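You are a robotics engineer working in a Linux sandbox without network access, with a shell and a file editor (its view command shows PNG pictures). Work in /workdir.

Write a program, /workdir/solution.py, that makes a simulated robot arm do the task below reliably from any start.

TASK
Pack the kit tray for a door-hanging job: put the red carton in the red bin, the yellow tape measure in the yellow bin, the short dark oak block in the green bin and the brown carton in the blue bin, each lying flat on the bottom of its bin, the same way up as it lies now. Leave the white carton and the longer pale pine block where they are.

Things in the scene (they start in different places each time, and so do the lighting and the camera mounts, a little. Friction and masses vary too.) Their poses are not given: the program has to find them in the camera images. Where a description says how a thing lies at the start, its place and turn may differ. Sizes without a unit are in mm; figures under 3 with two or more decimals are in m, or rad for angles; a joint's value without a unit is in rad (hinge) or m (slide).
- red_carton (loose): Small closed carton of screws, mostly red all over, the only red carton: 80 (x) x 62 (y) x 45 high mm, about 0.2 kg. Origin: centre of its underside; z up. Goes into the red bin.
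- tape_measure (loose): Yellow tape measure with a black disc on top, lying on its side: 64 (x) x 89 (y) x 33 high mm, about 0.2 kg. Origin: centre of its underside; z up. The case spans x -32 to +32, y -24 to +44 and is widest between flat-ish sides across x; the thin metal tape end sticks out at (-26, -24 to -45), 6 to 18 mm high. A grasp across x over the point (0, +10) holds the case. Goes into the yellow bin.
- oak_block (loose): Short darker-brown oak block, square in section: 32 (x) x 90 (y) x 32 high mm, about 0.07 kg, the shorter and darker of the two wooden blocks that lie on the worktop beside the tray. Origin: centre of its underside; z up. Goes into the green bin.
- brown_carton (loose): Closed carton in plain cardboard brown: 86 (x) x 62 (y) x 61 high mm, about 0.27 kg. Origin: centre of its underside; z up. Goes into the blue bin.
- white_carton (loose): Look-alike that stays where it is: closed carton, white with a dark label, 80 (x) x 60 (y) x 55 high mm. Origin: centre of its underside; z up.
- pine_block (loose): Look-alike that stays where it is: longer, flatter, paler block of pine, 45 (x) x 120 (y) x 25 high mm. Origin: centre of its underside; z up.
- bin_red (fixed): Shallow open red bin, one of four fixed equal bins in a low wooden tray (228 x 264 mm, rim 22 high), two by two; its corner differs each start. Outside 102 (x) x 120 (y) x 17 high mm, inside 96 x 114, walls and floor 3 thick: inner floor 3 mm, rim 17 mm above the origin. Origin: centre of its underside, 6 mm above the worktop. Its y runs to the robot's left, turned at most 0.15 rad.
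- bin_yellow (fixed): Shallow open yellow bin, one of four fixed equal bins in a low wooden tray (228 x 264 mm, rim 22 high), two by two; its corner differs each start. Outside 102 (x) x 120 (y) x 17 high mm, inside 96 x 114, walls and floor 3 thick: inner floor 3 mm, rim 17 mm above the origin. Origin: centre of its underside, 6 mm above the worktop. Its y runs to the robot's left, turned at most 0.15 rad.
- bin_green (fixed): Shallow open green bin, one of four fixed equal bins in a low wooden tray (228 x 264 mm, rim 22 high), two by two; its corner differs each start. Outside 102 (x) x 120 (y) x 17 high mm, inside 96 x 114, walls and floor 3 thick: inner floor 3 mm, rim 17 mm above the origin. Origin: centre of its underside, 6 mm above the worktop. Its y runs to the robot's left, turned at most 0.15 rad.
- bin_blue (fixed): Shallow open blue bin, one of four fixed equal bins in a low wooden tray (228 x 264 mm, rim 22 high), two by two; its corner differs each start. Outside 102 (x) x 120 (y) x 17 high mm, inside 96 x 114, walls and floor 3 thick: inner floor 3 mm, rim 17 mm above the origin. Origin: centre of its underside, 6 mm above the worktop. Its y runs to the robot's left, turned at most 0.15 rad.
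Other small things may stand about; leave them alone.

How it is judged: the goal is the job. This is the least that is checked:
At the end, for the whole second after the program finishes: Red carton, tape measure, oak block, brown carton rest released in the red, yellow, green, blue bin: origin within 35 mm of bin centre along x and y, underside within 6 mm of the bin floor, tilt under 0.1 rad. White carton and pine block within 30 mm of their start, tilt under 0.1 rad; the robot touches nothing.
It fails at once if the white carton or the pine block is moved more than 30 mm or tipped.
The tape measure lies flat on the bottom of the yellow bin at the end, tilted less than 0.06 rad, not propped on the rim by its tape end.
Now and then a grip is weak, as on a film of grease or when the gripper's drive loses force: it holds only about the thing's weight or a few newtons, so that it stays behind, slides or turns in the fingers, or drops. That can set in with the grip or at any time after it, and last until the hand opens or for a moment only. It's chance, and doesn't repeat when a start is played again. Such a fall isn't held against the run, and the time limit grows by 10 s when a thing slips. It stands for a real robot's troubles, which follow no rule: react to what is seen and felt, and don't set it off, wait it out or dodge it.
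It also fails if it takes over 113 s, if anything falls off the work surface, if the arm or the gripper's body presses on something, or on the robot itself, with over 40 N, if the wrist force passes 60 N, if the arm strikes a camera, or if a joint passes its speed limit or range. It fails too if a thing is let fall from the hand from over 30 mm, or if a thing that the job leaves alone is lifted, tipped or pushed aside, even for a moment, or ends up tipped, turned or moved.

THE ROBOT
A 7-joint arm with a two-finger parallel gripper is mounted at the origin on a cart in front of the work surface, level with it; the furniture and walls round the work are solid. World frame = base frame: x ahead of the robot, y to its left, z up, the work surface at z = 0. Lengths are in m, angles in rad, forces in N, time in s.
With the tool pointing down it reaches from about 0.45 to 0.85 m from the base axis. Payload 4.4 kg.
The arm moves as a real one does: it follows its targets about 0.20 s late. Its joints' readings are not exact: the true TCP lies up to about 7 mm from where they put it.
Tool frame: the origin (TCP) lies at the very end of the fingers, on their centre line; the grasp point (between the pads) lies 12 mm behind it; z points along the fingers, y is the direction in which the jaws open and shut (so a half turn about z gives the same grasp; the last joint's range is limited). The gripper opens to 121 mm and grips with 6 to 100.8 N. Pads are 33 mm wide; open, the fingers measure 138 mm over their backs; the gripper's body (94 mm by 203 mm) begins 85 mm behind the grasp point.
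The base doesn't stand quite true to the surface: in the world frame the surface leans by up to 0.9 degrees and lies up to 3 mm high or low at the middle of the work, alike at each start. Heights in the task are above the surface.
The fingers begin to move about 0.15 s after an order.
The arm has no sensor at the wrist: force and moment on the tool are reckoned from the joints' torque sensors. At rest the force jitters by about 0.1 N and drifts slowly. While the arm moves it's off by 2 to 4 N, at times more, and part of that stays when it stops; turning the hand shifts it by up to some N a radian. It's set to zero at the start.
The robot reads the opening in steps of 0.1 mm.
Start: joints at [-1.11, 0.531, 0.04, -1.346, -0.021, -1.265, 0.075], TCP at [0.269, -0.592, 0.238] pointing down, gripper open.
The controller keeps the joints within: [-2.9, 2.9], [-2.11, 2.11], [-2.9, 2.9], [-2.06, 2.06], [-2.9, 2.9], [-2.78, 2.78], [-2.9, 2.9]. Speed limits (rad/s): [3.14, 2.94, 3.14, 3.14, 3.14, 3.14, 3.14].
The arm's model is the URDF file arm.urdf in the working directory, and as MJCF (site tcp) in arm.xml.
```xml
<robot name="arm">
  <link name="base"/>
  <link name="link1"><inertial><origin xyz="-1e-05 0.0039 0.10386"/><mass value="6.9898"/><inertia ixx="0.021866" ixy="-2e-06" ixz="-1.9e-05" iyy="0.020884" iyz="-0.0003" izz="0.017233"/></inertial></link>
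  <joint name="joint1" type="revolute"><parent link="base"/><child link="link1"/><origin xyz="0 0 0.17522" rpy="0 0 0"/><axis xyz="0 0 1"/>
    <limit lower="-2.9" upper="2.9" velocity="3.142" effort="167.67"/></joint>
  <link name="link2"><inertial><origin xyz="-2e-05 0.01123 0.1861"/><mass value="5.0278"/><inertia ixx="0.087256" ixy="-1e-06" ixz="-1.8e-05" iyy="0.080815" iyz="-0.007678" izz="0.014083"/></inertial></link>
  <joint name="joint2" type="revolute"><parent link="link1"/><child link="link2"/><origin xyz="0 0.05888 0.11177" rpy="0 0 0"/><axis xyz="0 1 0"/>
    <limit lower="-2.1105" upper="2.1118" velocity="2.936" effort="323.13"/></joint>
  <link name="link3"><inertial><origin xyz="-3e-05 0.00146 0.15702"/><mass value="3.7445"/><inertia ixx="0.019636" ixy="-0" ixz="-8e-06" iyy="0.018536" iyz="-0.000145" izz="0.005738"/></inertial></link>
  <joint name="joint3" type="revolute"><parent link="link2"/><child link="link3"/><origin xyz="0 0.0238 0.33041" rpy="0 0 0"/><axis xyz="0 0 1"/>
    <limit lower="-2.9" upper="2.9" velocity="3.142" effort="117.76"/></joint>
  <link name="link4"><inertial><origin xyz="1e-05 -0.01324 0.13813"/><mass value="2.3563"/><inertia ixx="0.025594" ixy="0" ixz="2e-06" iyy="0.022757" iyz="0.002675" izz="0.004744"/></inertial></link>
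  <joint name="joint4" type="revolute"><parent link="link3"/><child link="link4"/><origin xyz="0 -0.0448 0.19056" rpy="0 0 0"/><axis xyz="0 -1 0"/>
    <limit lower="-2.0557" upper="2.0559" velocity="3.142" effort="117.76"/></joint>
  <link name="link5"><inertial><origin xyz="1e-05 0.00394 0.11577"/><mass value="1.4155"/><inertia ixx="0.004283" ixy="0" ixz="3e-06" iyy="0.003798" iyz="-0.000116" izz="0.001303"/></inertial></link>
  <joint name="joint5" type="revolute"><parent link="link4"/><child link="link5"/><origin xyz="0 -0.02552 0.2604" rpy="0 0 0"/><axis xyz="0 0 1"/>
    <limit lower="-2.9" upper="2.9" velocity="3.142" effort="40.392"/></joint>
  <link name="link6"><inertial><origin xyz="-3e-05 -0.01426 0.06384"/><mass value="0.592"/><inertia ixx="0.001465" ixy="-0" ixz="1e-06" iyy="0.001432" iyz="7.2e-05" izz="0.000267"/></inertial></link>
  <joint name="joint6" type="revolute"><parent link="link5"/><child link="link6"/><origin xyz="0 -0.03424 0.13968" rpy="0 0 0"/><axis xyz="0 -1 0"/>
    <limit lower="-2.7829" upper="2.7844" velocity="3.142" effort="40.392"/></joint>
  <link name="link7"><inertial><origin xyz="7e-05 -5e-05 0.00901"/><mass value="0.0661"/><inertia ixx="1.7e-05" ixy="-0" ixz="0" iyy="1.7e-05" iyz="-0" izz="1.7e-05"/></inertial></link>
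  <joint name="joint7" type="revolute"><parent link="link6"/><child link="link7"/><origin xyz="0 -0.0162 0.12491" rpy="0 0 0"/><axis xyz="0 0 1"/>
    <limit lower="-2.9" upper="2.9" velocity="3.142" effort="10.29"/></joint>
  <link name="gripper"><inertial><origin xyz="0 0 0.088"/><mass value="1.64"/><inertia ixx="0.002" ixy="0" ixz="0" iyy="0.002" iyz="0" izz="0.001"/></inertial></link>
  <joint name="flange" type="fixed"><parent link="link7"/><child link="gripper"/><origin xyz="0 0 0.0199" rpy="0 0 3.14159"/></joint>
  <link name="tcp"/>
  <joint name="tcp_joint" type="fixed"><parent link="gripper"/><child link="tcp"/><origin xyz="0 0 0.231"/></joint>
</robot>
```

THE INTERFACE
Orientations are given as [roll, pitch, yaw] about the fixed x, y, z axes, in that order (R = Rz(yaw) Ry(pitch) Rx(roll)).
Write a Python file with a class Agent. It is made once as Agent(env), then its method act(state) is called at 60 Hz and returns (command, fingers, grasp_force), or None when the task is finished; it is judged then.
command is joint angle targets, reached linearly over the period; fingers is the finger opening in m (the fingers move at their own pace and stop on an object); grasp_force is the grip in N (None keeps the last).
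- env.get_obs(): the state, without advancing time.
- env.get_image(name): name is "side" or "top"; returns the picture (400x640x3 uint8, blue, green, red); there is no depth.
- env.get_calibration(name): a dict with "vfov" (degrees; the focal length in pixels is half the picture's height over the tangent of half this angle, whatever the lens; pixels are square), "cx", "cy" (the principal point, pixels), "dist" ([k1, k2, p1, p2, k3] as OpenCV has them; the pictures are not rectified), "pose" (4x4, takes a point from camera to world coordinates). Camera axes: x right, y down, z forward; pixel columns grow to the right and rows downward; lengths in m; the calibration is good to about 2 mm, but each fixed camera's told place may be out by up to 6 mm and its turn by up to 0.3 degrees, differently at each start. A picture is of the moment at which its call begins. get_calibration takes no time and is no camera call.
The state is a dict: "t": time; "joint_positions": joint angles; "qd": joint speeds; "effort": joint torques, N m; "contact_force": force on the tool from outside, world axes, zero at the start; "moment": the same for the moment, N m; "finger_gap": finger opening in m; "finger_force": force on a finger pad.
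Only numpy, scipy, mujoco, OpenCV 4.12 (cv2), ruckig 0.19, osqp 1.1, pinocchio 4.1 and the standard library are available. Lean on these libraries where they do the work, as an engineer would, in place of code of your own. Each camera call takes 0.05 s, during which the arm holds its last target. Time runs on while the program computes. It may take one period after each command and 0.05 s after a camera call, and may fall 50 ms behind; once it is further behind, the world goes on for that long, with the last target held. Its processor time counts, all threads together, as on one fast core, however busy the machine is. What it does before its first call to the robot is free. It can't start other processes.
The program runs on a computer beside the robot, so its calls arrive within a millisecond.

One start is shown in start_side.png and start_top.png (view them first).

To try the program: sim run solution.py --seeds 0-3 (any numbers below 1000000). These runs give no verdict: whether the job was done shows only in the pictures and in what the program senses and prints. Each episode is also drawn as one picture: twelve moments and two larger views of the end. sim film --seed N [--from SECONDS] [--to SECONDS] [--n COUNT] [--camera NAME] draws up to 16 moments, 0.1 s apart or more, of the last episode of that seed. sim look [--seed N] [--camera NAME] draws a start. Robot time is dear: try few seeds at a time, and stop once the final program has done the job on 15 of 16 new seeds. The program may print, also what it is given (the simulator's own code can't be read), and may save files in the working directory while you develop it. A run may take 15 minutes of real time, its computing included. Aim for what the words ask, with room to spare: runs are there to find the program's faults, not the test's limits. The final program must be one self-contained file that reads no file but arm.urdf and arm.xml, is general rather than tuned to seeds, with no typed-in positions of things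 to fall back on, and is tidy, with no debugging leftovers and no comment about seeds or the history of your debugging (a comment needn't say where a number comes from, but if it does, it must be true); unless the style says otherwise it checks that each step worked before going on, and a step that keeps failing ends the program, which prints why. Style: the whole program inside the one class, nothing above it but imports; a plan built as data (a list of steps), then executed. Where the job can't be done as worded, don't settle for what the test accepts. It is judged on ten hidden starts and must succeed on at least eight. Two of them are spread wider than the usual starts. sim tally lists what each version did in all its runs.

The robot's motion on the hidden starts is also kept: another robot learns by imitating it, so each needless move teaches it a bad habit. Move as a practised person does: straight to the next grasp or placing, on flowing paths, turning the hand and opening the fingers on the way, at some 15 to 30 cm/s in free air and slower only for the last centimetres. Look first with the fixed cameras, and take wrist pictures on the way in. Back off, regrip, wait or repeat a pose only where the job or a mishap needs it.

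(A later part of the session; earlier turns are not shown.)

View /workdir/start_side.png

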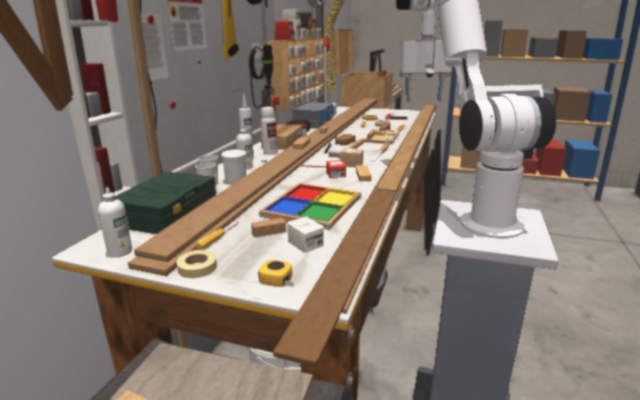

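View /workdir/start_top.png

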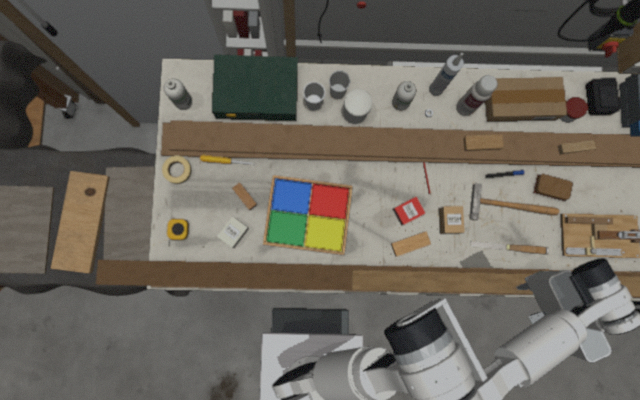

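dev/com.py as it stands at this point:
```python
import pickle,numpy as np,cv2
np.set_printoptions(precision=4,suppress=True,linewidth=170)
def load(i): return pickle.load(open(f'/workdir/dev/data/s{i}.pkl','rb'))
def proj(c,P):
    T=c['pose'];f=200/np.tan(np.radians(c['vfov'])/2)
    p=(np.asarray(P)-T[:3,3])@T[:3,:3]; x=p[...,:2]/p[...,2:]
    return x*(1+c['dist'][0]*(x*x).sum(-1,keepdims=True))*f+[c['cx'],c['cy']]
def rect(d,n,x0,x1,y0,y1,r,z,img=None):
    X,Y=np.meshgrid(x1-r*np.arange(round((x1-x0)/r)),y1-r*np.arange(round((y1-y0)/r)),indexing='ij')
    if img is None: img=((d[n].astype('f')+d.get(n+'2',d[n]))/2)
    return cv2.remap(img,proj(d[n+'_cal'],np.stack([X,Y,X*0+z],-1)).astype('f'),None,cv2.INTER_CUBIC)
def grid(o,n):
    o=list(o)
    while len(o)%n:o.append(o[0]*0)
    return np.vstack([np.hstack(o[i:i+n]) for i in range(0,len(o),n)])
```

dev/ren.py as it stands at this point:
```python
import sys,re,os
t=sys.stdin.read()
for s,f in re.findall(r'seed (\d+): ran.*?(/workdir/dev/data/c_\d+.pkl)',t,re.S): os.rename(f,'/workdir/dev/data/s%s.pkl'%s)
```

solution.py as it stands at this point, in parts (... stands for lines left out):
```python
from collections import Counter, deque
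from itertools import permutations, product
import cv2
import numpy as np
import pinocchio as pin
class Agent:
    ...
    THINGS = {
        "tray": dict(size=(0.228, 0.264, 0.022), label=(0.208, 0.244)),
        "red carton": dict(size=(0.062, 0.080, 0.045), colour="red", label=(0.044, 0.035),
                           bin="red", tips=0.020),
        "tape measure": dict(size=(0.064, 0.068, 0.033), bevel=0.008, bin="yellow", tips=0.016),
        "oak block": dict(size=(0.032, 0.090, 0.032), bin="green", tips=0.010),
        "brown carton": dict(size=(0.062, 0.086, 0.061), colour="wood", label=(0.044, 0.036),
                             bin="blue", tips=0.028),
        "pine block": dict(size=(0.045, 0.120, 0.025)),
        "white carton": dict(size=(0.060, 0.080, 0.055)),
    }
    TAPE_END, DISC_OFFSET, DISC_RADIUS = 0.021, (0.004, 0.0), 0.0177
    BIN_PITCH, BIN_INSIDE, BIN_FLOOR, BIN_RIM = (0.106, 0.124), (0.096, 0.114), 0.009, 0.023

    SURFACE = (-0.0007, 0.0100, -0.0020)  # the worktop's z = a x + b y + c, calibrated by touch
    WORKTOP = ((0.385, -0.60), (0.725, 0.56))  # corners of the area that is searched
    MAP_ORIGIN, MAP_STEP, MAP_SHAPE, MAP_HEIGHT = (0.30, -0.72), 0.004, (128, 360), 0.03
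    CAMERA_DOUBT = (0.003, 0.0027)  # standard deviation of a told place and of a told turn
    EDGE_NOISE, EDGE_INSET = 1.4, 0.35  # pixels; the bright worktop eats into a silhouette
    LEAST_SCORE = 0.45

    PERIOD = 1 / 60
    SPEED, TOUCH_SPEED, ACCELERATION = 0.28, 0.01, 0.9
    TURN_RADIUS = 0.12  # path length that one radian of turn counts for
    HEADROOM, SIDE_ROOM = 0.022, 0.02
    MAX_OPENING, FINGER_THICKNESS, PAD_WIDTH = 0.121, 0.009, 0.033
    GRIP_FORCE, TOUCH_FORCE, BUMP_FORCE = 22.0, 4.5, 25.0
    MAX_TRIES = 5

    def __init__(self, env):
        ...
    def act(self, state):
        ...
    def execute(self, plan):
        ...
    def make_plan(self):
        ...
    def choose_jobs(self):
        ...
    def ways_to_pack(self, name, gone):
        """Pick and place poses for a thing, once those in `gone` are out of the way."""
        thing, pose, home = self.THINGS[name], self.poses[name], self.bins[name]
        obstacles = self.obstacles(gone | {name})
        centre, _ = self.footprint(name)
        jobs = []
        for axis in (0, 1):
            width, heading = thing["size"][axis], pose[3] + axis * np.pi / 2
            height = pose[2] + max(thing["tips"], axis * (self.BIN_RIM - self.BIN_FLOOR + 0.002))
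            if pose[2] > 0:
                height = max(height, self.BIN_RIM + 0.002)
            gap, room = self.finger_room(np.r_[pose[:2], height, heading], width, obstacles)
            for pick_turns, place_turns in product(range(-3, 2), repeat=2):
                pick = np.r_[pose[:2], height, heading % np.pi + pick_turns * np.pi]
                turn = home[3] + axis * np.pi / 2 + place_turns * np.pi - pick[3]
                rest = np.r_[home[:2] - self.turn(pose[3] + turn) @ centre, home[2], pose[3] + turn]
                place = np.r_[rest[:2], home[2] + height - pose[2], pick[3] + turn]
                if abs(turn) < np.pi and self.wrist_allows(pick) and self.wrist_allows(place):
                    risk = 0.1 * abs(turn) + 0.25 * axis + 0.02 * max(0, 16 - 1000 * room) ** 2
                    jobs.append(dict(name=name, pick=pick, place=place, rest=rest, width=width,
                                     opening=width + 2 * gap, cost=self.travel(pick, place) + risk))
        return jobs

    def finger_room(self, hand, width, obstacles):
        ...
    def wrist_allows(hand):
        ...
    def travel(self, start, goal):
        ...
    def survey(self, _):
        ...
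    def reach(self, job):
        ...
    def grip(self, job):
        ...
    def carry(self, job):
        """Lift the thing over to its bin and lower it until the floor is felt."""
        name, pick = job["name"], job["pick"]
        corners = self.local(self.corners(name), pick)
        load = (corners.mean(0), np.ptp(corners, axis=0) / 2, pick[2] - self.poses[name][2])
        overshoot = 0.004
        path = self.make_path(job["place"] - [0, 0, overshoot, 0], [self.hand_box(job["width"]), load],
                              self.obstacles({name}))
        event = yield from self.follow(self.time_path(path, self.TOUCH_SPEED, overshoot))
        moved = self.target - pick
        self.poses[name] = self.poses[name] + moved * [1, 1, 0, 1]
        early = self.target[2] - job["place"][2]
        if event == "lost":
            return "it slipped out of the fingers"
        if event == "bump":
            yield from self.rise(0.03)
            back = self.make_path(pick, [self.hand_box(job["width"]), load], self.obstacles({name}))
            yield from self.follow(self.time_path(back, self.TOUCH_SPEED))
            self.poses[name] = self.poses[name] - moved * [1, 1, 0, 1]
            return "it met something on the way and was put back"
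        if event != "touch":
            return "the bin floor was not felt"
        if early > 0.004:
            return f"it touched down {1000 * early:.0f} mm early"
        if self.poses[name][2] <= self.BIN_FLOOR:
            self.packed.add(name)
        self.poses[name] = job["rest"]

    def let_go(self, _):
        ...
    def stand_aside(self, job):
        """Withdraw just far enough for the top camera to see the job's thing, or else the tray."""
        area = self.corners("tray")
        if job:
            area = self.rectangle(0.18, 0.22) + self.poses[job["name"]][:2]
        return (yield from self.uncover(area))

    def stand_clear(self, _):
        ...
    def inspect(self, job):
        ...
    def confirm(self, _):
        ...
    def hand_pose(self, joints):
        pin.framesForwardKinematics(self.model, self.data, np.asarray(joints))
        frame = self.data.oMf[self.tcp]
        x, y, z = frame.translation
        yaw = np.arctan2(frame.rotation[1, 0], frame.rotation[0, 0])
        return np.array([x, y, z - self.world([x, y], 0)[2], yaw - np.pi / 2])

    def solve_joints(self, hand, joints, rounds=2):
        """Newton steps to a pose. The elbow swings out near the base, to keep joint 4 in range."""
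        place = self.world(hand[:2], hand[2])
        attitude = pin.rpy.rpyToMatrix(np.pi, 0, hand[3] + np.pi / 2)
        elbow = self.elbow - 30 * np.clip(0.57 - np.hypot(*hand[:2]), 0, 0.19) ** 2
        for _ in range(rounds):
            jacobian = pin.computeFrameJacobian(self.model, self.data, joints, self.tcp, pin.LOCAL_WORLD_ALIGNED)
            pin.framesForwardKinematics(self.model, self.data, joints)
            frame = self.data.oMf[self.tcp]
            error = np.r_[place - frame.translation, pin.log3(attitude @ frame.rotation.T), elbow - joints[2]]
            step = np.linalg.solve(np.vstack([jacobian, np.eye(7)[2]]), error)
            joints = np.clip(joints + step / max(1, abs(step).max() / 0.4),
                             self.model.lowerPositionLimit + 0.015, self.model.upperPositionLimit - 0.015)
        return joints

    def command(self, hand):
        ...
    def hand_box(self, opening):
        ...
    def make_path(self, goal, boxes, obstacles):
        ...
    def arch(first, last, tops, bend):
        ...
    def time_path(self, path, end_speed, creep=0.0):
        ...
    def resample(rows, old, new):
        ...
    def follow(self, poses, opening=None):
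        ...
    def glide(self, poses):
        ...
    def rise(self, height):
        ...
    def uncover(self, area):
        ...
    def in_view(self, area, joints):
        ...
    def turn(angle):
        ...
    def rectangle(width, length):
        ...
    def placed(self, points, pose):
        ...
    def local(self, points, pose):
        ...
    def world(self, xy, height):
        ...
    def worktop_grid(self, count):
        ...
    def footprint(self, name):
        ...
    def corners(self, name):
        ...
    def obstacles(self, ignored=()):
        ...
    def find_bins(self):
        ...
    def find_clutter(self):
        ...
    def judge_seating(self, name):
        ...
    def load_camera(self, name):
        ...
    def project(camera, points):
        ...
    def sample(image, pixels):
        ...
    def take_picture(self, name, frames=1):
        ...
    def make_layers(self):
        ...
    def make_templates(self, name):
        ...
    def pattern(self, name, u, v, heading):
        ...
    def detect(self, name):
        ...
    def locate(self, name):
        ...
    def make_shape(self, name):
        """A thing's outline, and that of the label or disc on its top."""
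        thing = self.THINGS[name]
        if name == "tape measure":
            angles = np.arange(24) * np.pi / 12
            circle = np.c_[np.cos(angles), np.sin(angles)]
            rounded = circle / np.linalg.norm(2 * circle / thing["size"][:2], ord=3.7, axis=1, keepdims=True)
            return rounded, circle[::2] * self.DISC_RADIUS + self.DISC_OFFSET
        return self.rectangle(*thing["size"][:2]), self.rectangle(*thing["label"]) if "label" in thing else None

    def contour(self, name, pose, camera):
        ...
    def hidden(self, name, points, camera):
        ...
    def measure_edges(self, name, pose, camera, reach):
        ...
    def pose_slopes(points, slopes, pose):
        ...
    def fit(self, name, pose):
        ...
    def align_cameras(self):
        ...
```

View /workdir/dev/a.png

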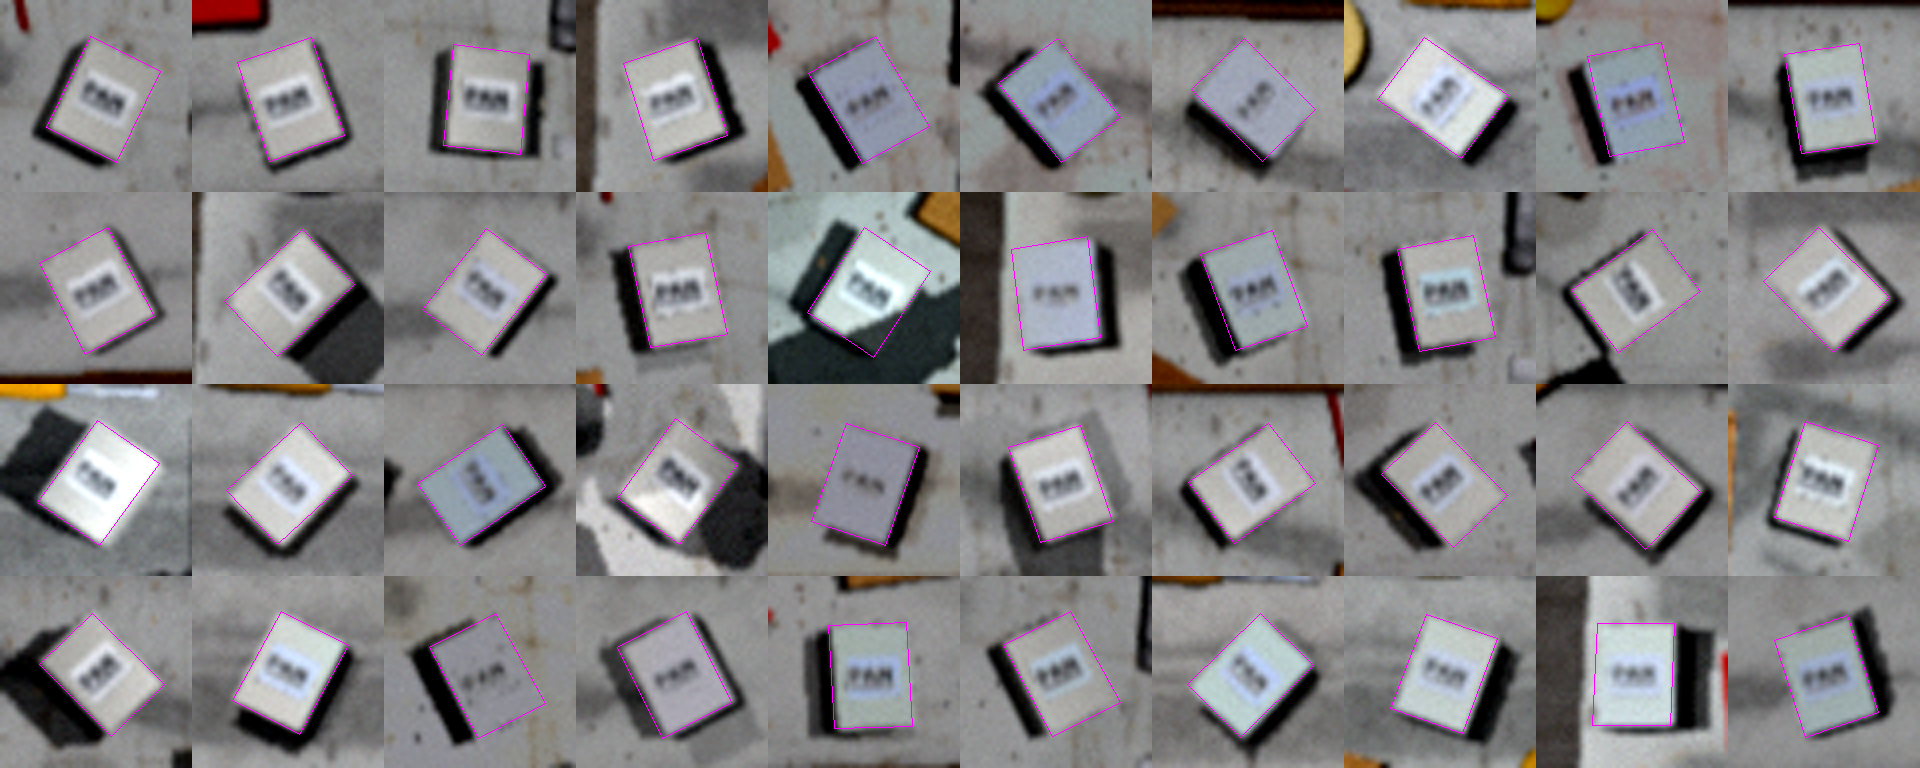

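```bash
cd /workdir; python - <<'E'
s=open('solution.py').read()
s=s.replace("TURN_RADIUS = 0.12","TURN_RADIUS = 0.15")
s=s.replace("""        jobs = []
        for axis""","""        lengthwise_risk = 1.0 if name == "tape measure" else 0.3  # its tape end is near a finger then
        jobs = []
        for axis""").replace("0.25 * axis","lengthwise_risk * axis")
open('solution.py','w').write(s)
E
cat > dev/wrap.txt <<'E'

import pickle,time
Base=Agent
class Agent(Base):
    def __init__(s,env):
        s.L=[];s.J=[];s.I=[];s.ph='';super().__init__(env)
    def act(s,st):
        r=super().act(st)
        s.L.append((s.ph,np.r_[st['t'],s.target,s.hand_pose(st['joint_positions'])[:3],st['contact_force'],st['finger_gap'],st['finger_force'],s.opening]))
        if r is None:
            fn='/workdir/dev/data/r_%d.pkl'%time.time_ns();print(fn)
            pickle.dump(dict(L=s.L,J=s.J,I=s.I,bins=s.bins,poses=s.poses),open(fn,'wb'))
        return r
    def reach(s,j): s.ph='reach';return (yield from super().reach(j))
    def grip(s,j): s.ph='grip';return (yield from super().grip(j))
    def let_go(s,j): s.ph='let';return (yield from super().let_go(j))
    def stand_aside(s,j): s.ph='aside';return (yield from super().stand_aside(j))
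    def carry(s,j):
        s.ph='carry';s.J.append(j);g=s.held_gap;r=yield from super().carry(j)
        print('%.1f'%s.state['t'],j['name'],'gap %.1f/%.1f dz %.1f'%(g*1e3,s.state['finger_gap']*1e3,(s.target[2]-j['place'][2])*1e3));return r
    def inspect(s,j):
        b={k:v.copy() for k,v in s.poses.items()}
        r=yield from super().inspect(j);s.I.append((dict(s.cameras['top']),b,{k:v.copy() for k,v in s.poses.items()}))
        print(' room',{n[:3]:((np.array(s.BIN_INSIDE)/2-abs(s.local(s.corners(n),s.bins[n])).max(0))*1e3).round().tolist() for n in s.kit});return r
E
cat > dev/go.sh <<'E'
cd /workdir; cat solution.py dev/wrap.txt $2 > dev/logged.py; sim run dev/logged.py --seeds $1 > dev/out.txt
python - <<'P'
import re,os
t=open('/workdir/dev/out.txt').read()
for b in re.split(r'\n(?=seed )',t):
    m=re.search(r'/workdir/dev/data/r_\d+.pkl',b)
    if m: os.rename(m[0],'/workdir/dev/data/run%s.pkl'%re.match(r'seed (\d+)',b)[1])
P
grep -v 'data/r_' dev/out.txt | sed 's/(forces smoothed.*limit)//'
E
bash dev/go.sh 0-3
```

```text
seed 0: ran (26.24 s, 0.06 s of it while the program computed)
  peaks : {'wrist_N': 25.21, 'joint_speed': 0.41}
  printed:
    5.5 oak block gap 32.0/32.0 dz 0.8
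    10.7 brown carton gap 62.2/62.2 dz 0.9
    17.0 red carton gap 61.9/61.9 dz 1.4
    23.0 tape measure gap 62.3/62.3 dz 1.0
     room {'red': [15.0, 4.0], 'tap': [13.0, 1.0], 'oak': [31.0, 11.0], 'bro': [16.0, 12.0]}
    The kit tray is packed.
seed 1: ran (25.87 s, 0.06 s of it while the program computed)
  peaks : {'wrist_N': 35.28, 'joint_speed': 0.28}
  printed:
    5.7 tape measure gap 62.3/62.3 dz 0.8
    11.5 red carton gap 61.9/61.9 dz 1.3
    18.3 brown carton gap 62.2/62.2 dz 0.9
    22.7 oak block gap 32.0/32.0 dz 4.1
    22.7 s, oak block: it touched down 4 mm early
     room {'red': [17.0, 17.0], 'tap': [16.0, 12.0], 'oak': [27.0, 11.0], 'bro': [12.0, 12.0]}
    The kit tray is packed.
seed 2: ran (24.59 s, 0.06 s of it while the program computed)
  peaks : {'wrist_N': 21.89, 'joint_speed': 0.56}
  printed:
    6.0 tape measure gap 62.3/62.3 dz 0.9
    11.7 red carton gap 61.9/61.8 dz 1.1
    16.9 oak block gap 32.0/32.0 dz 0.9
    21.7 brown carton gap 62.2/62.2 dz 0.7
     room {'red': [13.0, 6.0], 'tap': [7.0, 10.0], 'oak': [26.0, 10.0], 'bro': [11.0, 12.0]}
    The kit tray is packed.
seed 3: ran (26.98 s, 0.05 s of it while the program computed)
  peaks : {'wrist_N': 20.58, 'joint_speed': 0.22}
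  printed:
    6.3 red carton gap 61.9/61.8 dz 1.1
    12.2 oak block gap 32.1/32.1 dz 0.6
    16.9 brown carton gap 62.3/62.2 dz 4.2
    16.9 s, brown carton: it touched down 4 mm early
     room {'red': [17.0, 17.0], 'tap': [-64.0, -287.0], 'oak': [30.0, 11.0], 'bro': [15.0, 13.0]}
    24.2 tape measure gap 62.3/62.3 dz 0.5
     room {'red': [16.0, 6.0], 'tap': [12.0, 8.0], 'oak': [30.0, 11.0], 'bro': [16.0, 13.0]}
    The kit tray is packed.
seed 0 drawn, picture: /workdir/pics/film_51_0.png
seed 1 drawn, picture: /workdir/pics/film_51_1.png
seed 2 drawn, picture: /workdir/pics/film_51_2.png
seed 3 drawn, picture: /workdir/pics/film_51_3.png
4 run
```

View /workdir/pics/film_51_0.png

```bash
cd /workdir/dev; cat > an.py <<'E'
from com import *
import sys,itertools
o=[]
for s in sys.argv[1:]:
    r=pickle.load(open(f'data/run{s}.pkl','rb'))
    G=[(k,np.array([x[1] for x in g])) for k,g in itertools.groupby(r['L'],lambda x:x[0])];J=iter(r['J'])
    print(s,[(k,round(len(g)/60,2)) for k,g in G])
    for i,(k,g) in enumerate(G):
        if k=='carry':
            j=next(J);e=np.vstack([g[-60:],G[i+1][1]])[::4]
            print(j['name'],'turn %.2f'%(j['place'][3]-j['pick'][3]),'err',((r['poses'][j['name']]-j['rest'])*[1e3,1e3,0,1]).round(2))
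            print(' h',' '.join('%5.1f'%v for v in(e[:,7]-j['place'][2])*1e3));print(' F',' '.join('%5.1f'%v for v in e[:,10]))
    c=r['I'][-1][0];im=c['chroma']*np.exp(c['shade'])[...,None]/c['chroma'].mean(2,keepdims=True)*170
    o.append(cv2.resize(im[140:290,210:450],None,fx=4,fy=4,interpolation=cv2.INTER_CUBIC))
cv2.imwrite('a.png',grid(o,2).clip(0,255).astype('u1'))
E
python an.py 0 1 2 3
```

View /workdir/dev/a.png

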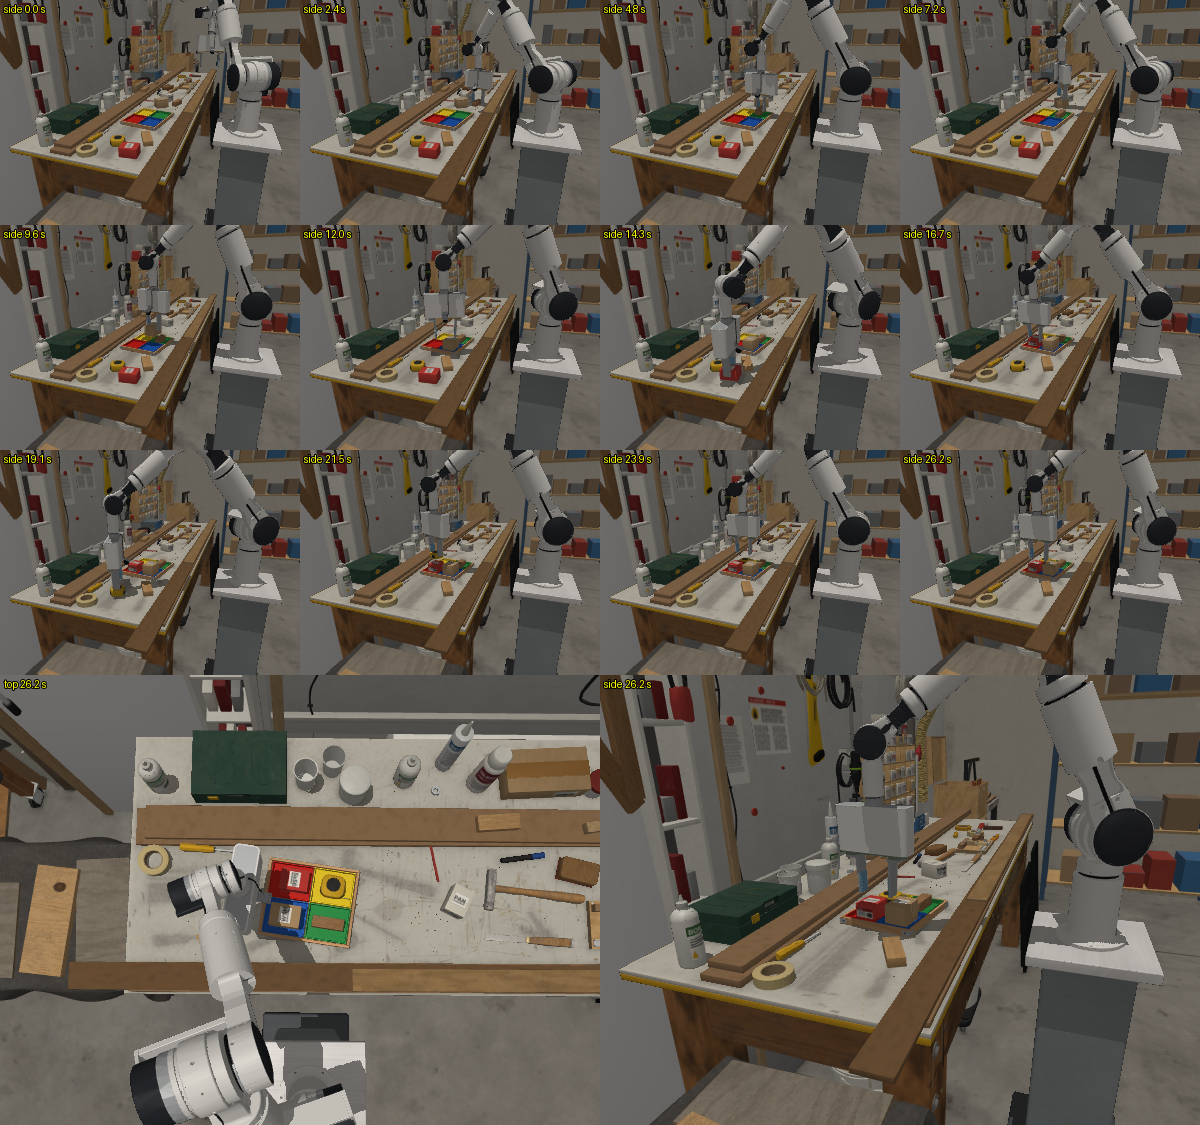

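```text
0 [('', 0.02), ('reach', 2.17), ('grip', 0.48), ('carry', 2.58), ('let', 0.2), ('reach', 1.88), ('grip', 0.48), ('carry', 2.7), ('let', 0.2), ('reach', 2.57), ('grip', 0.43), ('carry', 3.07), ('let', 0.2), ('reach', 2.17), ('grip', 0.48), ('carry', 3.13), ('let', 0.2), ('aside', 1.68)]
oak block turn 0.14 err [ 0.15 -1.03  0.   -0.01]
 h  55.4  49.7  43.7  37.6  31.5  25.5  20.0  15.4  11.7   8.8   6.5   4.6   3.1   2.0   1.0   0.8   0.8   0.8
 F   0.0   0.3  -0.7  -0.7  -0.1  -0.8  -0.7  -0.7  -0.6  -0.3  -0.1   0.8   0.8  -0.2   0.4  29.5  26.0  14.6
brown carton turn 0.76 err [ 0.82 -1.56  0.   -0.  ]
 h  60.1  55.8  49.6  42.0  34.0  26.6  20.5  15.7  11.9   9.0   6.7   4.8   3.3   2.1   1.1   0.8   0.8   0.8
 F  -1.6  -1.3  -0.8   0.1  -1.6  -1.4  -1.2  -1.3  -1.5  -0.8  -1.5  -1.4  -1.4  -0.9  -0.4  21.9  21.3  13.1
red carton turn 1.31 err [ -0.69 -11.9    0.    -0.02]
 h  81.2  71.8  60.8  49.8  39.7  31.1  24.2  18.7  14.3  10.8   8.1   5.9   4.2   2.7   1.6   1.1   1.1   1.1
 F  -0.2  -0.4  -0.7  -1.0  -0.1  -0.3  -1.1  -0.9  -1.2  -0.9  -0.9  -1.2  -1.9  -0.9  -0.6  13.8  14.5  11.2
tape measure turn 1.08 err [-1.3  -9.62  0.   -0.06]
 h  74.8  65.1  54.6  44.4  35.3  27.6  21.4  16.4  12.5   9.5   7.0   5.0   3.5   2.2   1.2   0.9   0.9   1.0
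 F  -0.9  -1.2  -2.4  -2.0  -1.9  -1.9  -1.6  -1.8  -1.7  -1.6  -2.2  -2.4  -2.3  -1.6   1.1  18.7  18.7  12.1
1 [('', 0.02), ('reach', 2.35), ('grip', 0.48), ('carry', 2.68), ('let', 0.2), ('reach', 2.27), ('grip', 0.48), ('carry', 2.83), ('let', 0.2), ('reach', 2.6), ('grip', 0.48), ('carry', 3.53), ('let', 0.2), ('reach', 1.8), ('grip', 0.48), ('carry', 1.87), ('let', 0.2), ('aside', 1.6)]
tape measure turn -0.17 err [0. 0. 0. 0.]
 h  50.1  46.6  42.2  37.1  31.4  25.4  19.8  15.0  11.3   8.4   6.2   4.4   3.0   1.8   0.9   0.7   0.7   0.8
 F  -1.9  -1.3  -1.1  -1.5  -1.4  -1.5  -0.3  -0.6  -1.0  -0.8  -0.3  -0.6  -0.5  -0.6   1.1  21.7  20.9  14.0
red carton turn -1.49 err [0. 0. 0. 0.]
 h  58.3  53.9  48.6  42.4  35.6  29.0  22.9  17.8  13.6  10.3   7.7   5.7   4.0   2.7   1.6   1.0   0.8   0.9
 F  -1.0  -0.9  -0.2  -0.4   0.4  -0.0  -1.6  -0.6  -0.6  -1.3  -0.0  -0.4  -0.5  -0.1   0.2  12.2  16.8   9.2
brown carton turn -0.63 err [-5.63  1.08  0.   -0.  ]
 h  63.9  57.7  50.0  41.5  33.6  26.5  20.6  15.9  12.2   9.3   6.9   5.0   3.4   2.2   1.1   0.8   0.8   0.9
 F  -3.9  -1.7  -1.4  -2.2  -2.2  -2.6  -2.5  -1.1  -1.5  -1.5  -1.8  -1.5  -1.6  -1.3  -1.3  17.9  17.6  12.8
oak block turn 0.76 err [-5.04  0.58  0.   -0.01]
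 h  49.2  49.4  48.5  46.6  44.0  40.6  36.1  30.9  25.5  20.2  15.4  11.5   8.4   6.1   4.3   4.0   4.0   4.1
 F  -0.6  -0.2   0.7   0.1  -1.4  -0.2   0.9   0.5   0.9   1.1   0.8   0.2   1.3   1.5   4.3  39.4  33.5  16.2
2 [('', 0.02), ('reach', 2.35), ('grip', 0.48), ('carry', 2.98), ('let', 0.2), ('reach', 2.37), ('grip', 0.48), ('carry', 2.58), ('let', 0.2), ('reach', 2.02), ('grip', 0.48), ('carry', 2.57), ('let', 0.2), ('reach', 2.05), ('grip', 0.48), ('carry', 2.05), ('let', 0.2), ('aside', 1.28)]
tape measure turn -0.97 err [ 5.9  -0.49  0.   -0.06]
 h  48.4  45.5  41.5  36.7  31.4  26.0  21.0  16.4  12.4   9.2   6.7   4.8   3.2   2.0   1.0   0.8   0.8   0.8
 F  -1.9  -1.7  -1.1  -1.2  -1.4  -1.0  -0.7  -1.1  -0.9  -0.7  -0.3  -0.2   0.0  -0.0   1.5  17.3  17.3  13.8
red carton turn 1.11 err [  2.07 -10.67   0.    -0.01]
 h  46.7  44.9  41.9  37.8  32.8  27.5  22.4  17.6  13.5  10.0   7.3   5.2   3.6   2.3   1.3   0.8   0.8   0.9
 F  -0.4  -1.5  -0.6  -1.7  -1.0  -0.1   0.2  -0.3   0.4   1.2   0.4   0.8   0.6   0.2   0.9  21.7  22.8  13.0
oak block turn -1.57 err [ 6.04 -3.2   0.   -0.  ]
 h  64.9  58.3  50.2  41.9  34.2  27.2  21.2  16.3  12.4   9.3   6.8   4.9   3.3   2.0   1.0   0.6   0.5   0.5
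 F   1.0   2.0   0.8   0.3   0.6  -0.2   0.2  -0.3   0.3   0.8   0.8   0.5   0.5   0.2   4.8  11.2  10.8  10.9
brown carton turn -0.16 err [ 6.26  1.62  0.   -0.  ]
 h  55.7  52.1  46.7  40.5  33.8  26.9  20.7  15.5  11.5   8.5   6.2   4.4   3.0   1.8   0.9   0.7   0.7   0.7
 F  -2.5  -3.0  -3.4  -1.8  -2.7  -3.1  -2.6  -2.4  -2.5  -2.6  -2.8  -2.3  -2.0  -2.2  -1.7  24.6  23.3  14.9
3 [('', 0.02), ('reach', 2.47), ('grip', 0.48), ('carry', 3.17), ('let', 0.2), ('reach', 2.22), ('grip', 0.45), ('carry', 3.05), ('let', 0.2), ('reach', 1.83), ('grip', 0.45), ('carry', 2.17), ('let', 0.2), ('aside', 1.47), ('reach', 2.27), ('grip', 0.48), ('carry', 2.8), ('let', 0.2), ('aside', 1.18)]
red carton turn 1.36 err [  1.41 -10.32   0.    -0.01]
 h  52.3  48.3  43.6  38.0  32.0  26.0  20.8  16.4  12.5   9.5   7.1   5.1   3.6   2.3   1.2   0.9   0.9   0.9
 F  -2.8  -2.2  -1.7  -2.2  -2.4  -1.8  -0.7  -1.6  -2.1  -2.4  -2.2  -1.7  -1.7  -1.2   0.1  14.8  15.0  11.5
oak block turn -0.64 err [ 1.73 -0.83  0.   -0.01]
 h  67.3  58.0  47.6  38.1  30.0  23.5  18.3  14.2  10.9   8.2   6.0   4.2   2.8   1.6   0.7   0.6   0.6   0.6
 F  -0.8  -1.1  -0.7  -1.4  -1.6  -0.6  -0.4  -0.9  -0.5  -0.9  -1.2  -0.9  -0.7  -0.7   1.9  18.2  17.7  13.8
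brown carton turn -0.24 err [ 0.65 -0.97  0.    0.  ]
 h  59.6  59.0  57.7  55.2  51.3  46.2  40.4  33.8  27.0  20.8  15.6  11.7   8.7   6.4   4.5   3.5   3.2   3.2
 F  -3.7  -3.3  -5.0  -2.7  -2.8  -2.2  -2.5  -2.9  -2.8  -3.3  -4.0  -3.3  -3.4  -3.4  -3.7   7.4   6.6   4.2
tape measure turn 0.53 err [ 0.9  -2.91  0.   -0.05]
 h  73.1  60.0  48.1  38.0  29.8  23.2  18.1  14.0  10.7   8.0   5.9   4.1   2.7   1.6   0.6   0.4   0.4   0.5
 F  -1.9  -3.0  -2.3  -3.4  -2.6  -2.5  -2.6  -2.1  -1.6  -1.6  -1.1  -1.0  -1.0  -1.3   0.7  21.2  21.4  14.2
```

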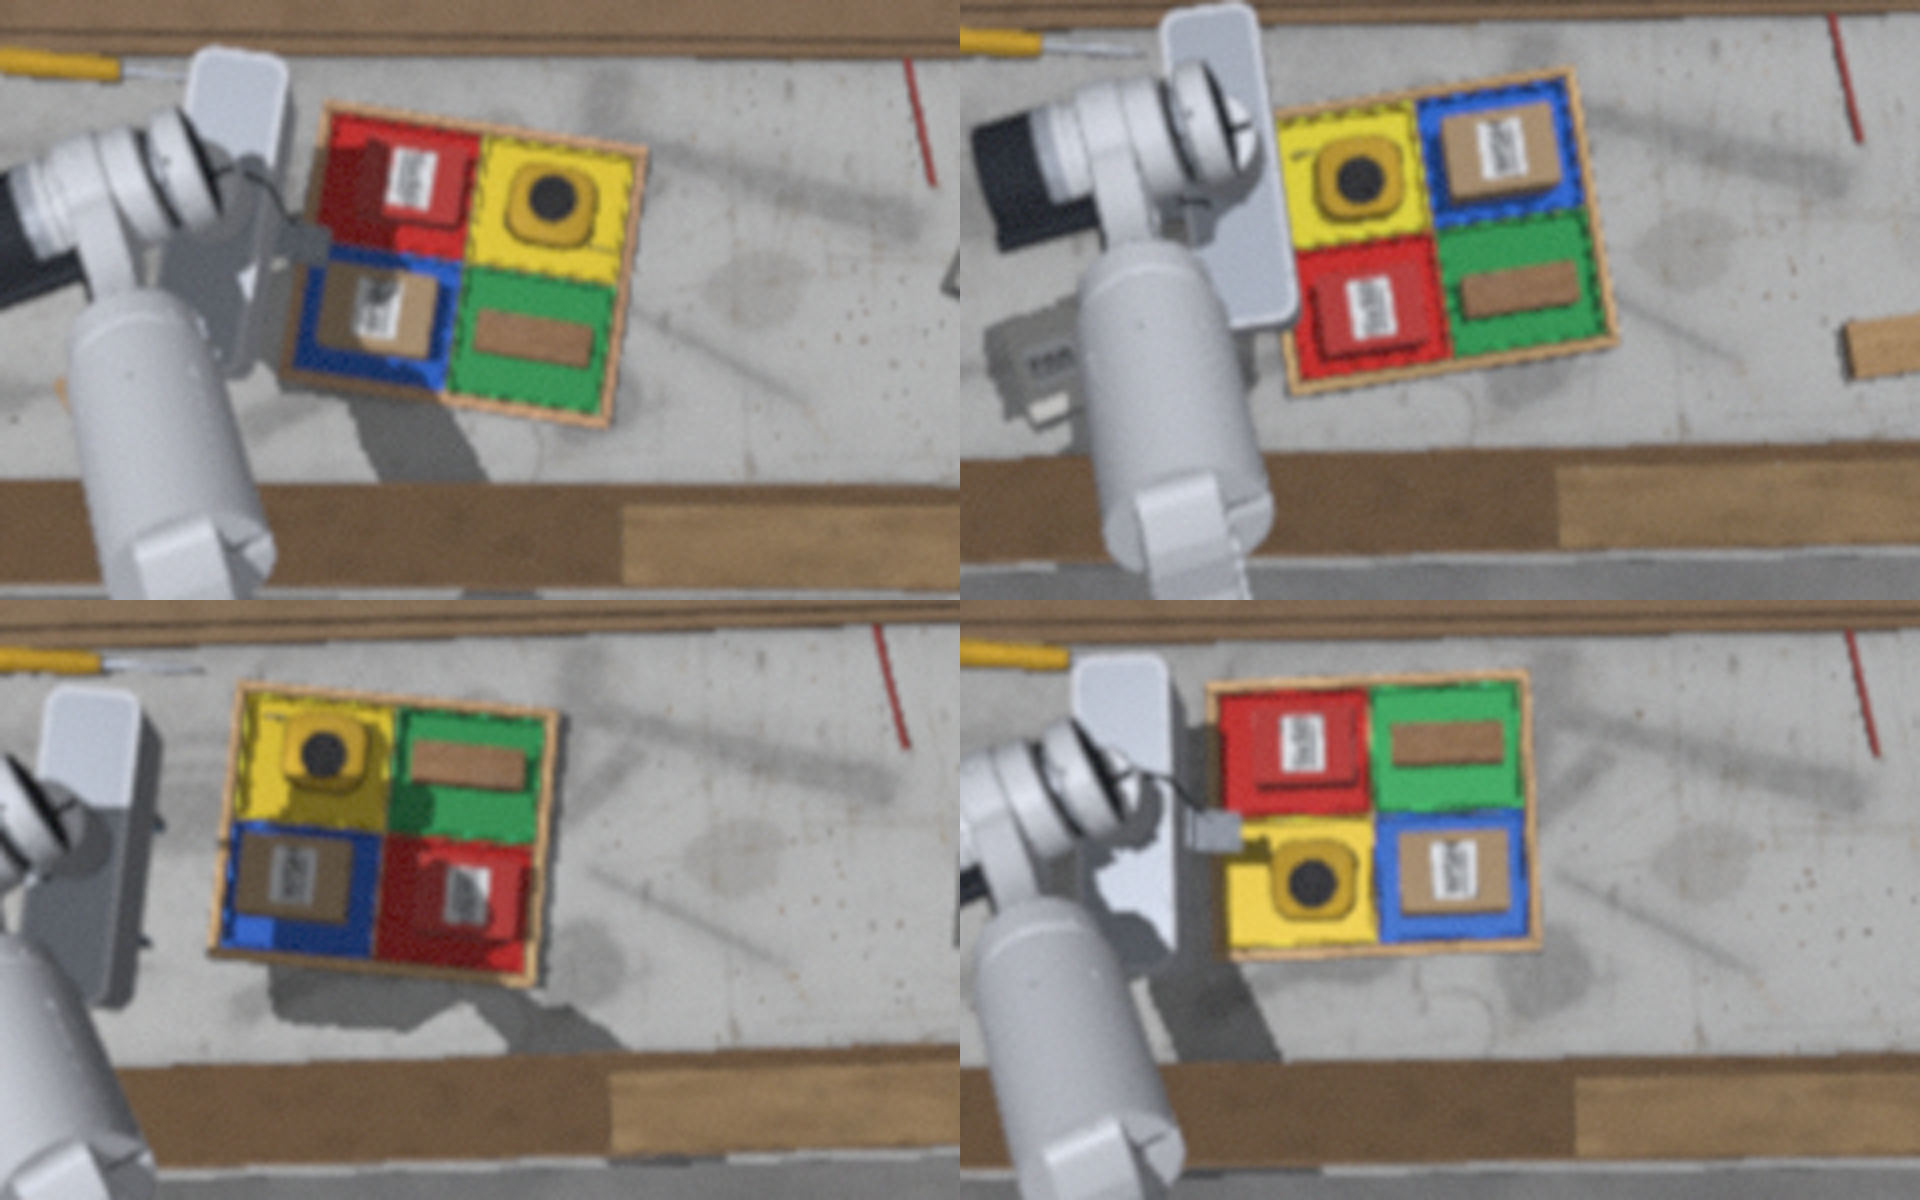

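```bash
cd /workdir/dev; cat > eo.py <<'E'
from com import *
import sys,itertools
A=[];B=[]
for s in sys.argv[1:]:
    r=pickle.load(open(f'data/run{s}.pkl','rb'));a=[];b=[]
    for j in r['J']:
        if sum(k['name']==j['name'] for k in r['J'])>1: continue
        err=(r['poses'][j['name']]-j['rest'])[:2]*1e3
        if not err.any() or abs(err).max()>16: continue
        u=lambda h:np.array([-np.sin(h[3]),np.cos(h[3])])
        F=lambda p:np.array([[1,0,-p[1],p[0]-.55,np.cos(p[3]),-np.sin(p[3])],[0,1,p[0]-.55,p[1],np.sin(p[3]),np.cos(p[3])]])
        a.append(F(j['place'])-np.outer(u(j['place']),u(j['pick']))@F(j['pick']));b.append(err)
    A+=a;B+=b;a=np.vstack(a);b=np.hstack(b);x=np.linalg.lstsq(a[:,:2],b,rcond=None)[0];print(s,x.round(1),b.round(1))
    G=[np.array([x[1] for x in g]) for k,g in itertools.groupby(r['L'],lambda x:x[0]) if k=='carry']
    print('    ff',[(g[20:,12].min().round(1).item(),g[:,12].max().round(1).item()) for g in G if len(g)>20])
A=np.vstack(A);B=np.hstack(B)
for k in(2,3,4,6):x=np.linalg.lstsq(A[:,:k],B,rcond=None)[0];sd=np.std(B-A[:,:k]@x);print(x.round(1),'+-',(sd*np.sqrt(np.diag(np.linalg.inv(A[:,:k].T@A[:,:k])))).round(1),sd)
E
python eo.py 0 1 2 3
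```

```text
0 [ -1.7 -15.1] [  0.2  -1.    0.8  -1.6  -0.7 -11.9  -1.3  -9.6]
    ff [(22.0, 22.0), (22.0, 22.0), (21.9, 22.0), (21.9, 22.6)]
1 [-4.   3.2] [-5.6  1.1 -5.   0.6]
    ff [(21.8, 22.4), (21.9, 22.0), (21.9, 22.0), (22.0, 22.1)]
2 [ 4.5 -9.2] [  5.9  -0.5   2.1 -10.7   6.   -3.2   6.3   1.6]
    ff [(21.9, 22.4), (21.9, 22.0), (21.9, 22.0), (22.0, 22.0)]
3 [  1.5 -11.6] [  1.4 -10.3   1.7  -0.8   0.6  -1.    0.9  -2.9]
    ff [(21.9, 22.0), (21.8, 21.8), (22.0, 22.6), (21.8, 22.1)]
[ 1.6 -9.8] +- [0.6 1.5] 2.6888793628152032
[ 1.7 -8.3 -6.6] +- [0.6 1.5 3. ] 2.463742527996315
[ 1.7 -8.3 -6.6 -0.4] +- [0.6 1.5 3.  2.6] 2.4645353034080544
[ 1.7 -8.3 -6.6 -0.4 -0.   0. ] +- [6.0000e-01 1.5000e+00 3.0000e+00 2.6000e+00 7.0000e-01 9.3595e+15] 2.464462129750418
```

```bash
cd /workdir; python - <<'E'
s=open('solution.py').read()
def R(a,b):
    global s
    assert s.count(a)==1,a
    s=s.replace(a,b)
R("    WORKTOP = (","    HAND_ERROR = (0.001, -0.008)  # where the cameras see the hand, less where its joints put it\n    WORKTOP = (")
R("        x, y, z = frame.translation\n","        xy = frame.translation[:2] + self.HAND_ERROR\n")
R("np.array([x, y, z - self.world([x, y], 0)[2], yaw - np.pi / 2])","np.r_[xy, frame.translation[2] - self.world(xy, 0)[2], yaw - np.pi / 2]")
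R("place = self.world(hand[:2], hand[2])","place = self.world(hand[:2], hand[2]) - np.r_[self.HAND_ERROR, 0]")
R("            return rounded, circle[::2] * self.DISC_RADIUS + self.DISC_OFFSET","            return rounded @ self.turn(self.CASE_SKEW), circle[::2] * self.DISC_RADIUS + self.DISC_OFFSET")
R("    TAPE_END, DISC_OFFSET, DISC_RADIUS = 0.021, (0.004, 0.0), 0.0177\n","    TAPE_END, TAPE_END_HEIGHT = 0.021, 0.006\n    CASE_SKEW, DISC_OFFSET, DISC_RADIUS = 0.055, (0.004, 0.0), 0.0177\n")
R("        if early > 0.004:\n","""        # Below half the rim's height, even a thing tilted in the fingers has both ends in the bin.
        if early > (self.BIN_RIM - self.BIN_FLOOR - self.TAPE_END_HEIGHT * (name == "tape measure")) / 2:
""")
R("overshoot = 0.004","overshoot = 0.003")
R("self.TOUCH_SPEED, overshoot))","self.TOUCH_SPEED, overshoot + 0.0015))")
R("""        if job:
            area = self.rectangle(0.18, 0.22) + self.poses[job["name"]][:2]
""","""        if job:
            spot = self.poses[job["name"]][:2]
            around = self.rectangle(0.18, 0.20) + spot
            area = np.vstack([area, around]) if np.linalg.norm(spot - area.mean(0)) < 0.2 else around
""")
open('solution.py','w').write(s)
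E
bash dev/go.sh 4-11; cd dev; python eo.py 4 5 6 7 8 9 10 11
```

```text
seed 4: ran (30.14 s, 0.07 s of it while the program computed)
  peaks : {'wrist_N': 19.35, 'joint_speed': 0.32}
  printed:
    5.8 brown carton gap 85.0/85.0 dz 0.7
    11.1 red carton gap 61.8/61.8 dz 1.0
    17.6 tape measure gap 62.5/62.5 dz 1.1
    21.1 oak block gap 32.0/0.4 dz 42.4
    21.1 s, oak block: it slipped out of the fingers
     room {'red': [11.0, 13.0], 'tap': [12.0, 10.0], 'oak': [-150.0, -217.0], 'bro': [13.0, 11.0]}
    27.1 oak block gap 32.0/32.0 dz 0.9
     room {'red': [12.0, 13.0], 'tap': [12.0, 10.0], 'oak': [29.0, 11.0], 'bro': [13.0, 11.0]}
    The kit tray is packed.
seed 5: ran (30.71 s, 0.11 s of it while the program computed)
  peaks : {'wrist_N': 29.1, 'joint_speed': 0.54}
  printed:
    6.2 oak block gap 32.0/32.0 dz 1.1
    11.4 brown carton gap 62.3/62.3 dz 1.0
    14.5 tape measure gap 62.7/0.6 dz 68.3
    14.5 s, tape measure: it slipped out of the fingers
     room {'red': [-86.0, -399.0], 'tap': [-92.0, -330.0], 'oak': [31.0, 11.0], 'bro': [16.0, 12.0]}
    21.7 red carton gap 61.9/61.9 dz 1.2
    27.5 tape measure gap 62.4/62.4 dz 0.9
     room {'red': [14.0, 16.0], 'tap': [11.0, 6.0], 'oak': [31.0, 11.0], 'bro': [16.0, 12.0]}
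    The kit tray is packed.
seed 6: ran (25.14 s, 0.07 s of it while the program computed)
  peaks : {'wrist_N': 17.8, 'joint_speed': 0.51}
  printed:
    5.8 oak block gap 32.0/32.0 dz 0.8
    11.7 brown carton gap 62.3/62.3 dz 1.4
    17.0 red carton gap 79.9/79.9 dz 1.0
    21.9 tape measure gap 62.4/62.4 dz 0.8
     room {'red': [13.0, 16.0], 'tap': [13.0, 11.0], 'oak': [32.0, 11.0], 'bro': [16.0, 11.0]}
    The kit tray is packed.
seed 7: ran (26.12 s, 0.05 s of it while the program computed)
  peaks : {'wrist_N': 19.76, 'joint_speed': 0.48}
  printed:
    5.0 brown carton gap 62.2/62.2 dz 0.9
    10.5 tape measure gap 63.2/63.2 dz 1.0
    17.3 red carton gap 61.9/61.9 dz 1.5
    22.9 oak block gap 32.0/32.0 dz 0.5
     room {'red': [16.0, 10.0], 'tap': [14.0, 10.0], 'oak': [30.0, 10.0], 'bro': [16.0, 13.0]}
    The kit tray is packed.
seed 8: ran (26.72 s, 0.06 s of it while the program computed)
  peaks : {'wrist_N': 20.95, 'joint_speed': 0.54}
  printed:
    6.1 tape measure gap 62.4/62.4 dz 1.1
    12.1 brown carton gap 62.2/62.2 dz 1.0
    18.0 red carton gap 61.9/61.9 dz 1.1
    23.4 oak block gap 32.0/32.0 dz 0.8
     room {'red': [13.0, 15.0], 'tap': [11.0, 5.0], 'oak': [27.0, 12.0], 'bro': [12.0, 13.0]}
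    The kit tray is packed.
seed 9: ran (26.31 s, 0.07 s of it while the program computed)
  peaks : {'wrist_N': 19.72, 'joint_speed': 0.34}
  printed:
    6.4 oak block gap 32.0/32.0 dz 1.1
    11.5 tape measure gap 62.3/62.3 dz 0.8
    16.7 brown carton gap 62.2/62.2 dz 0.9
    23.0 red carton gap 61.9/61.9 dz 1.0
     room {'red': [16.0, 11.0], 'tap': [13.0, 11.0], 'oak': [29.0, 10.0], 'bro': [14.0, 13.0]}
    The kit tray is packed.
seed 10: ran (25.66 s, 0.06 s of it while the program computed)
  peaks : {'wrist_N': 22.49, 'joint_speed': 0.45}
  printed:
    5.4 tape measure gap 62.3/62.3 dz 0.9
    11.8 oak block gap 32.0/32.0 dz 0.7
    16.6 red carton gap 61.8/61.8 dz 0.8
    22.6 brown carton gap 62.2/62.2 dz 0.9
     room {'red': [13.0, 15.0], 'tap': [12.0, 9.0], 'oak': [27.0, 11.0], 'bro': [13.0, 11.0]}
    The kit tray is packed.
seed 11: ran (24.72 s, 0.05 s of it while the program computed)
  peaks : {'wrist_N': 22.63, 'joint_speed': 0.51}
  printed:
    5.6 brown carton gap 62.2/62.2 dz 1.0
    11.2 tape measure gap 62.4/62.4 dz 1.3
    16.4 oak block gap 32.0/32.0 dz 0.7
    21.9 red carton gap 61.9/61.9 dz 1.2
     room {'red': [15.0, 15.0], 'tap': [13.0, 8.0], 'oak': [30.0, 10.0], 'bro': [15.0, 12.0]}
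    The kit tray is packed.
seed 4 drawn, picture: /workdir/pics/film_59_4.png
seed 5 drawn, picture: /workdir/pics/film_59_5.png
seed 6 drawn, picture: /workdir/pics/film_59_6.png
seed 7 drawn, picture: /workdir/pics/film_59_7.png
seed 8 drawn, picture: /workdir/pics/film_59_8.png
seed 9 drawn, picture: /workdir/pics/film_59_9.png
seed 10 drawn, picture: /workdir/pics/film_59_10.png
seed 11 drawn, picture: /workdir/pics/film_59_11.png
8 run
4 [-3.7 -2.2] [ 2.8 -2.6 -5.4 -3.1 -3.4  2.2]
    ff [(22.0, 22.0), (21.9, 22.0), (21.8, 22.6), (0.0, 21.9), (21.9, 22.0)]
5 [-0.3 -0.1] [ 0.3  0.7  1.  -1.6 -2.1  0.8]
    ff [(22.0, 22.0), (21.9, 22.0), (0.0, 22.0), (21.9, 22.0), (21.8, 22.7)]
6 [-1.   0.6] [-0.2 -1.3 -0.6  2.5 -3.5  0.9 -2.1  0.9]
    ff [(22.0, 22.0), (21.9, 22.0), (22.0, 22.0), (21.9, 22.1)]
7 [1.1 4.3] [ 0.4 -0.5  1.4  1.9  1.1  7.2  1.4  1.6]
    ff [(21.9, 22.0), (21.6, 21.7), (21.9, 22.0), (22.0, 22.0)]
8 [-3.4 -4.6] [-3.3 -6.9 -4.4  0.  -3.9 -2.4 -4.1 -0.3]
    ff [(21.8, 22.1), (21.9, 22.0), (21.9, 22.0), (22.0, 22.0)]
9 [1.7 6.2] [ 2.8  2.7  1.5  0.8  2.9 -0.6  0.2  5.1]
    ff [(22.0, 22.0), (21.8, 22.7), (21.9, 22.0), (21.9, 22.0)]
10 [-4.   0.4] [-3.4 -3.  -3.9  1.1 -4.3 -1.6 -3.9  3.7]
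    ff [(21.8, 22.1), (22.0, 22.0), (22.0, 22.0), (21.9, 22.0)]
11 [-2.3 -2. ] [-2.  -2.  -1.7  3.6 -1.2 -1.3 -2.3 -1.6]
    ff [(22.0, 22.0), (21.8, 22.5), (22.0, 22.0), (21.9, 22.0)]
[-1.   0.6] +- [0.4 0.8] 2.628682041365209
[-0.9 -0.3 -8.1] +- [0.4 0.7 1.8] 2.28723765038937
[-0.9 -0.3 -7.4 -2.6] +- [0.3 0.7 1.8 1.5] 2.2336248553153992
[-0.7 -0.3 -7.3 -2.8  0.6  0. ] +- [4.0000e-01 7.0000e-01 1.9000e+00 1.5000e+00 4.0000e-01 5.0991e+15] 2.1988832902677156
```

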